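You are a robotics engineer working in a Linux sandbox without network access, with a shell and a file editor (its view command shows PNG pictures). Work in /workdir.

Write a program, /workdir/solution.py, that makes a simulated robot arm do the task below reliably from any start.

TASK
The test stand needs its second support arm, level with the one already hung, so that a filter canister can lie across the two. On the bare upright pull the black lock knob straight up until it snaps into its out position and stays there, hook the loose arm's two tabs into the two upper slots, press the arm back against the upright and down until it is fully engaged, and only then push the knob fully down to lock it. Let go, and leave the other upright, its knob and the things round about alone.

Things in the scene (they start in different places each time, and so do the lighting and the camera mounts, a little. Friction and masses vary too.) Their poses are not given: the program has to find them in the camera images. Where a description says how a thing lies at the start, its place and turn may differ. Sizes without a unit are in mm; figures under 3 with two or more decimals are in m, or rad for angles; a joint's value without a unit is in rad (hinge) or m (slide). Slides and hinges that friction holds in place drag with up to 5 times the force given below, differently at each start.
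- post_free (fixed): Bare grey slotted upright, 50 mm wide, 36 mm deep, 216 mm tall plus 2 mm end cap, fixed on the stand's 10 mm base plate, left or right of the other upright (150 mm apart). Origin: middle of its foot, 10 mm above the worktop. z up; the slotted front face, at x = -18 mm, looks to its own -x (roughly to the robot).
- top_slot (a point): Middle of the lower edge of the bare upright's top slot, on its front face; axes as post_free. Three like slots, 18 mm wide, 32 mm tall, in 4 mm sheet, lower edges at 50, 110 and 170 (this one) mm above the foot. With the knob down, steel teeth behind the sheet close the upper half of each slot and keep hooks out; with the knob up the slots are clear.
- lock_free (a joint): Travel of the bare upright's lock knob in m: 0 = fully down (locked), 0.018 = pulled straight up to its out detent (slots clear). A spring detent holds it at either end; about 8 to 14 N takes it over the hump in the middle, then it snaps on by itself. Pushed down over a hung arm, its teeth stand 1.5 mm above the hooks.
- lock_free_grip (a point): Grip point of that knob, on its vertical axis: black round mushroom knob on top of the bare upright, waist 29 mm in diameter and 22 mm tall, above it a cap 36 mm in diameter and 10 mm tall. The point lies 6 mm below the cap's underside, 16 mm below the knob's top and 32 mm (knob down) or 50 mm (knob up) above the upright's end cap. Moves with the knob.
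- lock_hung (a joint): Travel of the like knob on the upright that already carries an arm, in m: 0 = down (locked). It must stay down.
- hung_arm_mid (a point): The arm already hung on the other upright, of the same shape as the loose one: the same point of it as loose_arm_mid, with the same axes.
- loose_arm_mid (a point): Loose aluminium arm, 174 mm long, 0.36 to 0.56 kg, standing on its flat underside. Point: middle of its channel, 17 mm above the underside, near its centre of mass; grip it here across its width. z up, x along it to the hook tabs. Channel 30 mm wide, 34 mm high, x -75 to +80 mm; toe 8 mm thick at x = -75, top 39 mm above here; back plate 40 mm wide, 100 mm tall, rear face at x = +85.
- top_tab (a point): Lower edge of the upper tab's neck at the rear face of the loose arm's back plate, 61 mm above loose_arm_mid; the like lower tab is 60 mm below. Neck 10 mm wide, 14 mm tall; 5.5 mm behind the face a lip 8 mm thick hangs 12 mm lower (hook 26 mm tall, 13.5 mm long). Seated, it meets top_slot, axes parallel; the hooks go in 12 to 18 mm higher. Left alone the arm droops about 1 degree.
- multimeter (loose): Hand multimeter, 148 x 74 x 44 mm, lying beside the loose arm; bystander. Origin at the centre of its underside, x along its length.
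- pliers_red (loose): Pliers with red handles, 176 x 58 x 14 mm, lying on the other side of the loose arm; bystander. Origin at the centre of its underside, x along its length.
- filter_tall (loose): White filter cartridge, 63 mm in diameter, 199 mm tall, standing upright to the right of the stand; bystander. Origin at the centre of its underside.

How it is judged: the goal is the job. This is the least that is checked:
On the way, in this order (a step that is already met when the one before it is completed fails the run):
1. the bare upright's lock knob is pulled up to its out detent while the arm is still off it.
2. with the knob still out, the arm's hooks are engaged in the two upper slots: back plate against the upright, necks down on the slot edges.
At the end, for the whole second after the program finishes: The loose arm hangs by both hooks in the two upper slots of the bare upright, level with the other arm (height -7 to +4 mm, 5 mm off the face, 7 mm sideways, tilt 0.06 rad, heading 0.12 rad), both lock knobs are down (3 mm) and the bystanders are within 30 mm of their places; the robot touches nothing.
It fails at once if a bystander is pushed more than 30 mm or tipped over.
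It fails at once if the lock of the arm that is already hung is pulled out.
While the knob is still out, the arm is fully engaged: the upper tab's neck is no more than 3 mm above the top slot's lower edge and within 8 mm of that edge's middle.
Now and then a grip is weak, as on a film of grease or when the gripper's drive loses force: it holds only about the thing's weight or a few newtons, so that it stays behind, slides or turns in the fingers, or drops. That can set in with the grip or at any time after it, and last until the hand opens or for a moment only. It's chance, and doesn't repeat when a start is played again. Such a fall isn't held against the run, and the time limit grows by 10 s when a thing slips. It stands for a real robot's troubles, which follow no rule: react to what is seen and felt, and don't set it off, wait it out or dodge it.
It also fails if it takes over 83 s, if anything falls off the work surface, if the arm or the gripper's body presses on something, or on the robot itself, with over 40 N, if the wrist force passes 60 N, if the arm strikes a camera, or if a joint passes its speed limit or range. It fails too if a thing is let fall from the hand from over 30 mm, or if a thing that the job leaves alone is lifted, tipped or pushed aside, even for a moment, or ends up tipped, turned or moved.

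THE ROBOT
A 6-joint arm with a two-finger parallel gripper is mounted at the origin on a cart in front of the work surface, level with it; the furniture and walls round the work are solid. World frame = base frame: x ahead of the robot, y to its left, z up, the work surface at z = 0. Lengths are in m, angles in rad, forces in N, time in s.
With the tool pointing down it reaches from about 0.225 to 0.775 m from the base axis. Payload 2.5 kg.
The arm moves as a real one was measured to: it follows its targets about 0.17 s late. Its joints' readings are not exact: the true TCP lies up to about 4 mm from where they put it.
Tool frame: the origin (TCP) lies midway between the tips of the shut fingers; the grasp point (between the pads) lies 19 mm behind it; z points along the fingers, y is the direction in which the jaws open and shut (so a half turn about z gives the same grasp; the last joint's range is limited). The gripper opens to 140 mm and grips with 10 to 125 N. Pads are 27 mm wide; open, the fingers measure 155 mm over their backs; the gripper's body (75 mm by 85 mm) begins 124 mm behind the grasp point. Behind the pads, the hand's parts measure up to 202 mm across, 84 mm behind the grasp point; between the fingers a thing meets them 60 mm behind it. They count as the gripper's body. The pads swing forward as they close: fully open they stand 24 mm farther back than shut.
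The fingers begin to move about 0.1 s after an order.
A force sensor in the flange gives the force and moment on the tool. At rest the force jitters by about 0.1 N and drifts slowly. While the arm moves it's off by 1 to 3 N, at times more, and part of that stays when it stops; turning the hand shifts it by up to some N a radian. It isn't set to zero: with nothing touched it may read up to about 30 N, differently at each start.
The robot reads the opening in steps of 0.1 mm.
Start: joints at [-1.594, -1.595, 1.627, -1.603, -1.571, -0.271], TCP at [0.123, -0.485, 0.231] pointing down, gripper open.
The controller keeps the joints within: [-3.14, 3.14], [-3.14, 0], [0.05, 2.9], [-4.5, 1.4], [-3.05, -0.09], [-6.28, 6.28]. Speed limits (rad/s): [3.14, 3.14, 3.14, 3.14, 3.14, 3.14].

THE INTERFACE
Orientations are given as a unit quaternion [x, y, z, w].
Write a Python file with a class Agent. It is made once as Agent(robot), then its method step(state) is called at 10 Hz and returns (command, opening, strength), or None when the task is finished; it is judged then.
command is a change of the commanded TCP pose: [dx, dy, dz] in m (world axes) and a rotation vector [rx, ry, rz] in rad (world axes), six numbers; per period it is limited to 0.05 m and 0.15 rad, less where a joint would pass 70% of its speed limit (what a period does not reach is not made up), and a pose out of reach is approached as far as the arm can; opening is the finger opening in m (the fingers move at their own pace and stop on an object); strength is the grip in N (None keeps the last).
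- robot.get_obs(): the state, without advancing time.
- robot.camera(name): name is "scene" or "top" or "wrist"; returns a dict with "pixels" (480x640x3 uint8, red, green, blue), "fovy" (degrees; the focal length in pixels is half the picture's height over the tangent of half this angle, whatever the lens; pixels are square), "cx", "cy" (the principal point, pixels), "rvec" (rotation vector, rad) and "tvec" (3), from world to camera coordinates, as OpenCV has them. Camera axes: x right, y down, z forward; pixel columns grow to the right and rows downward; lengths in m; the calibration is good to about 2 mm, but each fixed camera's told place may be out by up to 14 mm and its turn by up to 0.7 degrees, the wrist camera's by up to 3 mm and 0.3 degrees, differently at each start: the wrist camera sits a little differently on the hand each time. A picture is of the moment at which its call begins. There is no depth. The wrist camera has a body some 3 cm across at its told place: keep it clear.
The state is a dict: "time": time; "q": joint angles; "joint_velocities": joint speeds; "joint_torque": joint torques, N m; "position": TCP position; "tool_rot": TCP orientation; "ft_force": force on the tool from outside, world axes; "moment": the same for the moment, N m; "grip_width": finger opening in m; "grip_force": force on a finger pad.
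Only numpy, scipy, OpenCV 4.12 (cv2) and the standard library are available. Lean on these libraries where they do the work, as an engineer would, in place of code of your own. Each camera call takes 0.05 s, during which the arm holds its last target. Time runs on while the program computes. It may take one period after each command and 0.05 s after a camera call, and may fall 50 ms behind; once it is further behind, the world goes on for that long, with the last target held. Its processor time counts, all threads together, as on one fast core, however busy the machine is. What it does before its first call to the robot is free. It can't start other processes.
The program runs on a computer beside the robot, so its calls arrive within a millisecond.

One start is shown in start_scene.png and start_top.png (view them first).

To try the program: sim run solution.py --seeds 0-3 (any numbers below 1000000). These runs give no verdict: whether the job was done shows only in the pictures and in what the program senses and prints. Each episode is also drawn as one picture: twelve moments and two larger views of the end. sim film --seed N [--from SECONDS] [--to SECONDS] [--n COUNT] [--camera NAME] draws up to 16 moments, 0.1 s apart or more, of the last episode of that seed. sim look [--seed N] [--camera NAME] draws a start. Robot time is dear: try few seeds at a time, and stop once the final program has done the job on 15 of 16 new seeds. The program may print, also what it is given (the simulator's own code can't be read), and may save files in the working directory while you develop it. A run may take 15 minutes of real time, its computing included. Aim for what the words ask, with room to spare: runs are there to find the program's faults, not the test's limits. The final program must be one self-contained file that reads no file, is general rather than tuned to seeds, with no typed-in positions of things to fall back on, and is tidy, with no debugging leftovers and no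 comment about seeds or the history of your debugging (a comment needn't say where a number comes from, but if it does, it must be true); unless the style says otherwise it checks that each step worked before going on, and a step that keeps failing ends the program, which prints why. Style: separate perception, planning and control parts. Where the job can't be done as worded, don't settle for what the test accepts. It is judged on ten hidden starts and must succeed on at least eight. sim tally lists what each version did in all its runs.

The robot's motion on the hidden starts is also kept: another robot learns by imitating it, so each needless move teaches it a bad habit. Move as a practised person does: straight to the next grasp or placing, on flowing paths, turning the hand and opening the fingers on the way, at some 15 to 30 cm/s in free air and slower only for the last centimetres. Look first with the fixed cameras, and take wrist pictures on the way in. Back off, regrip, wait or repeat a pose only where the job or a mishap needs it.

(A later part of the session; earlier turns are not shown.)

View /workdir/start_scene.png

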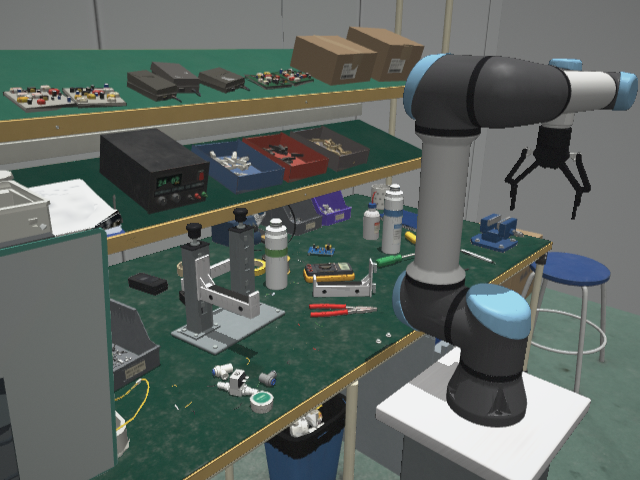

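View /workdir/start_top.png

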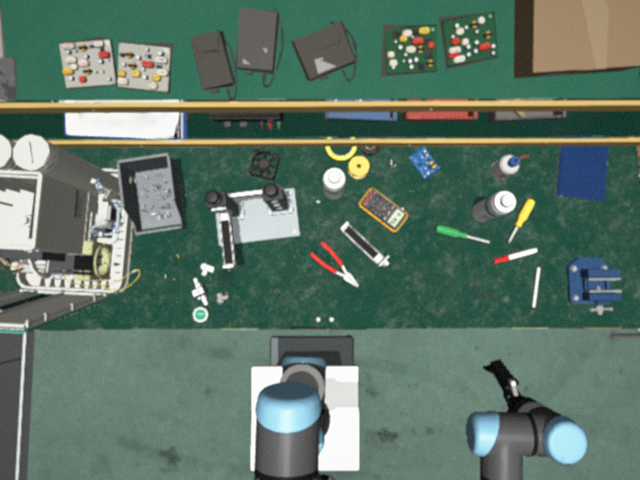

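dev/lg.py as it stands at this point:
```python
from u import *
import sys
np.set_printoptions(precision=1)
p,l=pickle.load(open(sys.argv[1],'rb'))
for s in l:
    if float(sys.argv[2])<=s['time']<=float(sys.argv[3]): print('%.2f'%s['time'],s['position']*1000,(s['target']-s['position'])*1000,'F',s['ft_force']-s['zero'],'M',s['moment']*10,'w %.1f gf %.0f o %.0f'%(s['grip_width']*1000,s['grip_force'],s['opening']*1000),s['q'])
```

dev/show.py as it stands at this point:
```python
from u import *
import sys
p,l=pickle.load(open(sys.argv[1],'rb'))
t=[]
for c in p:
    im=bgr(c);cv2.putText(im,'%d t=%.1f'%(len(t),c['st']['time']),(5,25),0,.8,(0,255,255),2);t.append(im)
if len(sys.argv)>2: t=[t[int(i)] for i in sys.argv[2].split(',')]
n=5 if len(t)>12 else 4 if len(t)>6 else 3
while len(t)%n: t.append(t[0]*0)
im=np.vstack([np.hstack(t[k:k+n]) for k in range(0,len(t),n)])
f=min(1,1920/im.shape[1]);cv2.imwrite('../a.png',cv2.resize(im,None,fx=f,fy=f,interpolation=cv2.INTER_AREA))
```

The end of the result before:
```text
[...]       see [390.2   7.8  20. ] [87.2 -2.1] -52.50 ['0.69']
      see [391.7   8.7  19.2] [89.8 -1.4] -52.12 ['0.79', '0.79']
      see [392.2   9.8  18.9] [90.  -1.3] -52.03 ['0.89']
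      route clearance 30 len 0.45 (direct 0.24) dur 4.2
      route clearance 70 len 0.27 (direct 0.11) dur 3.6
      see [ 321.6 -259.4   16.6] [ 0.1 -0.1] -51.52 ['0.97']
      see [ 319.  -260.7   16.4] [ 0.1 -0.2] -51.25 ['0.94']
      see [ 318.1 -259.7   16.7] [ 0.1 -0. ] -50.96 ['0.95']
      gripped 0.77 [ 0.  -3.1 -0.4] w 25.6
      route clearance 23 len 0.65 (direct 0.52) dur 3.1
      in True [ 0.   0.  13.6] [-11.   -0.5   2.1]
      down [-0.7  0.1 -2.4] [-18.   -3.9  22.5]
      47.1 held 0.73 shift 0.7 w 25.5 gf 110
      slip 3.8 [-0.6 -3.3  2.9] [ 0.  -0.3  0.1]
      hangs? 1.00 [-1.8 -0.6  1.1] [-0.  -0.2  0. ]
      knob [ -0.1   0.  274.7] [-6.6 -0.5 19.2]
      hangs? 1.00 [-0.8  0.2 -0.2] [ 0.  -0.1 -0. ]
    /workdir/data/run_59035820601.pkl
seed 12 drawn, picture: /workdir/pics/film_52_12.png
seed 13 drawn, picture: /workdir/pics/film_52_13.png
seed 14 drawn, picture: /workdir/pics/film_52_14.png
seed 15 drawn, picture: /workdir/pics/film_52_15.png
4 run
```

```bash
cd /workdir/dev; python lg.py ../data/run_59035820601.pkl 19.6 20.8; python lg.py ../data/run_59035820601.pkl 25.4 26.6;python lg.py ../data/run_59035820601.pkl 31 33 | awk 'NR%2'; python show.py ../data/run_59035820601.pkl 1,2,5,15,18,19,20,31,32,34,35,41; cp ../a.png ../b.png; python show.py ../data/run_960668278943.pkl 12,13,14,15,16,17
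```

View /workdir/b.png

View /workdir/a.png

```text
19.69 [389.7 -74.9  18.9] [-0.4  0.3 -0.4] F [0.4 0.3 4.3] M [-3.5 -0.3  0. ] w 11.8 gf 111 o 0 [-0.9 -1.9  2.5 -2.3 -1.2  1.6]
19.79 [389.8 -75.   19. ] [-0.5  0.4 -0.4] F [ 1.6 -2.7  3.5] M [-14.5  -6.   -3.9] w 11.7 gf 107 o 0 [-0.9 -1.9  2.5 -2.3 -1.2  1.6]
19.89 [389.5 -74.7  19.1] [-0.2  0.1  2.6] F [ 1.3 -0.5 -1. ] M [-8.7  2.2  0.1] w 16.6 gf 33 o 0 [-0.9 -1.9  2.5 -2.3 -1.2  1.6]
19.99 [389.3 -74.6  21. ] [ 0.1 -0.1  9.6] F [ 1.   0.5 -3.1] M [-7.2  3.5  0.2] w 16.7 gf 31 o 0 [-0.9 -1.9  2.5 -2.2 -1.2  1.6]
20.09 [389.2 -74.5  27.2] [ 0.2 -0.2 18.4] F [ 0.3  1.3 -3.3] M [-4.7  6.6  1.7] w 16.6 gf 25 o 0 [-0.9 -1.9  2.5 -2.2 -1.2  1.6]
20.19 [389.3 -74.7  38.7] [-0.   0.  24.2] F [-1.7  1.6 -0.5] M [ 1.2 12.   3.3] w 3.7 gf 14 o 0 [-0.9 -1.9  2.5 -2.2 -1.2  1.6]
20.29 [389.6 -74.9  53.6] [-0.2  0.3 24.9] F [ 0.7  0.9 -1.2] M [-3.8  5.9  0.1] w 0.0 gf 0 o 0 [-0.9 -1.9  2.4 -2.1 -1.2  1.6]
20.39 [389.8 -75.2  68.2] [-0.4  0.5 10.3] F [1.3 0.4 0.2] M [-3.3  5.3  0.4] w 0.0 gf 0 o 62 [-0.9 -2.   2.4 -2.1 -1.2  1.6]
20.49 [389.7 -75.   75.3] [-0.3  0.3  3.3] F [ 0.9 -0.   0.8] M [-3.6  5.5  0.5] w 22.3 gf 0 o 62 [-0.9 -2.   2.4 -2.  -1.2  1.6]
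20.59 [389.5 -74.8  77.5] [-0.1  0.1  1. ] F [ 0.6 -0.8 -0.2] M [-3.5  5.6  0.4] w 47.3 gf 0 o 62 [-0.9 -2.   2.4 -2.  -1.2  1.6]
20.74 [389.3 -74.7  78.6] [-0.7 -0.4  2.9] F [ 0.7 -1.  -0.8] M [-3.6  5.6  0.5] w 62.0 gf 0 o 140 [-0.9 -2.   2.4 -2.  -1.2  1.6]
25.42 [396.2 -84.8  20.2] [ 1.3  0.9 -1.8] F [0.2 0.1 0.4] M [-8.5 10.8  0.2] w 39.1 gf 0 o 39 [-1.2 -1.8  2.6 -2.1 -0.9  1.2]
25.52 [397.1 -84.1  18.9] [ 0.4  0.2 -0.5] F [ 0.2 -0.9  0.5] M [-8.5 10.7  0.4] w 39.1 gf 0 o 0 [-1.2 -1.8  2.6 -2.1 -0.9  1.2]
25.62 [397.4 -83.9  18.5] [ 0.1 -0.  -0.2] F [-3.3 -8.   9.2] M [-11.9   3.1   0.5] w 17.1 gf 25 o 0 [-1.2 -1.8  2.6 -2.1 -0.9  1.2]
25.72 [397.8 -84.2  18.8] [-0.3  0.3 -0.4] F [-1.6 -0.   7. ] M [-1.9  0.2  1.3] w 12.3 gf 112 o 0 [-1.2 -1.8  2.6 -2.1 -0.9  1.2]
25.82 [397.9 -84.3  18.8] [-0.4  0.4 -0.4] F [ 0.8 -3.4  3.1] M [-15.1   0.4  -7.4] w 12.3 gf 108 o 0 [-1.2 -1.8  2.6 -2.1 -0.9  1.2]
25.92 [397.8 -84.2  18.9] [-0.3  0.3  2.5] F [ 0.3 -0.7 -0.5] M [-14.3   7.7  -2.2] w 12.1 gf 109 o 0 [-1.2 -1.8  2.6 -2.1 -0.9  1.2]
26.02 [397.4 -83.9  20.7] [ 0.1 -0.   9.7] F [ 0.2  0.7 -3.5] M [-15.4  12.9  -0.5] w 12.1 gf 108 o 0 [-1.2 -1.8  2.6 -2.1 -0.9  1.2]
26.12 [397.4 -83.8  27. ] [ 0.1 -0.1 18.3] F [ 0.4  0.  -3.4] M [-15.1  12.8   0.2] w 11.7 gf 108 o 0 [-1.2 -1.9  2.6 -2.1 -0.9  1.2]
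26.22 [397.5 -84.   38.3] [-0.   0.1 21.3] F [-0.3  4.8  3.7] M [6.7 1.4 9.3] w 9.6 gf 107 o 0 [-1.2 -1.9  2.6 -2.  -0.9  1.2]
26.32 [397.6 -84.3  51.3] [-0.   0.4 20. ] F [ 0.2 -0.4  0.2] M [-8.1 10.4  0.4] w 0.3 gf 0 o 0 [-1.2 -1.9  2.5 -2.  -0.9  1.2]
26.42 [397.7 -84.4  63.1] [-0.2  0.5  8.2] F [ 0. -1.  1.] M [-7.5  9.6  0.2] w 0.0 gf 0 o 62 [-1.2 -1.9  2.5 -1.9 -0.9  1.2]
26.52 [397.7 -84.2  68.7] [-0.1  0.3  2.6] F [ 0.5 -0.6  0.3] M [-7.8 10.1  0.4] w 22.3 gf 0 o 62 [-1.2 -2.   2.5 -1.9 -0.9  1.2]
31.07 [ 364.7 -123.1   74.2] [ 14.9  11.1 -23.6] F [ 0.5 -0.5  0.5] M [-8.1 10.6  0.3] w 62.0 gf 0 o 62 [-1.4 -2.   2.5 -1.8 -1.   1. ]
31.32 [ 383.  -110.    45.6] [  8.6   6.9 -12.9] F [-0.2 -1.3  0.8] M [-8.3 10.7  0.3] w 62.0 gf 0 o 62 [-1.3 -1.9  2.5 -1.9 -0.9  1.1]
31.52 [ 393.3 -102.2   30.2] [ 6.6  5.1 -9.7] F [ 0.2 -0.5  0.9] M [-8.6 10.7  0.4] w 40.5 gf 0 o 39 [-1.3 -1.8  2.5 -2.  -0.9  1.1]
31.73 [399.7 -97.2  20.7] [ 1.5  1.1 -2.2] F [ 0.1 -0.5  0.9] M [-8.8 10.7 -0.1] w 39.1 gf 0 o 39 [-1.2 -1.8  2.6 -2.1 -0.9  1.2]
31.93 [401.1 -96.1  18.7] [ 0.2 -0.  -0.2] F [-2.7 -7.   9. ] M [-11.9   3.3   0.6] w 17.1 gf 24 o 0 [-1.2 -1.8  2.6 -2.1 -0.9  1.2]
32.12 [401.6 -96.4  19. ] [-0.4  0.3 -0.4] F [-3.1  0.7 10.2] M [2.5 0.7 5.1] w 12.2 gf 112 o 0 [-1.2 -1.8  2.6 -2.1 -0.9  1.2]
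32.33 [400.9 -96.   20.7] [ 0.3 -0.1  9.8] F [ 0.2  0.2 -6.7] M [-20.3  19.9   0.6] w 12.2 gf 111 o 0 [-1.2 -1.8  2.6 -2.1 -0.9  1.2]
32.52 [401.  -96.2  38.1] [ 0.2  0.1 21. ] F [ 1.2  0.3 -6.3] M [-19.7  19.2   0.5] w 12.2 gf 111 o 0 [-1.2 -1.8  2.5 -2.  -0.9  1.2]
32.73 [401.1 -96.5  62.9] [ 0.2  0.4 18.1] F [-0.5  0.5 -6.7] M [-19.4  18.8   0.2] w 12.2 gf 111 o 0 [-1.2 -1.9  2.5 -1.9 -0.9  1.2]
32.92 [401.  -96.4  85. ] [ 0.2  0.3 17.7] F [-0.3  0.1 -5. ] M [-19.3  18.7   0.3] w 12.2 gf 111 o 0 [-1.2 -1.9  2.4 -1.9 -0.9  1.2]
```

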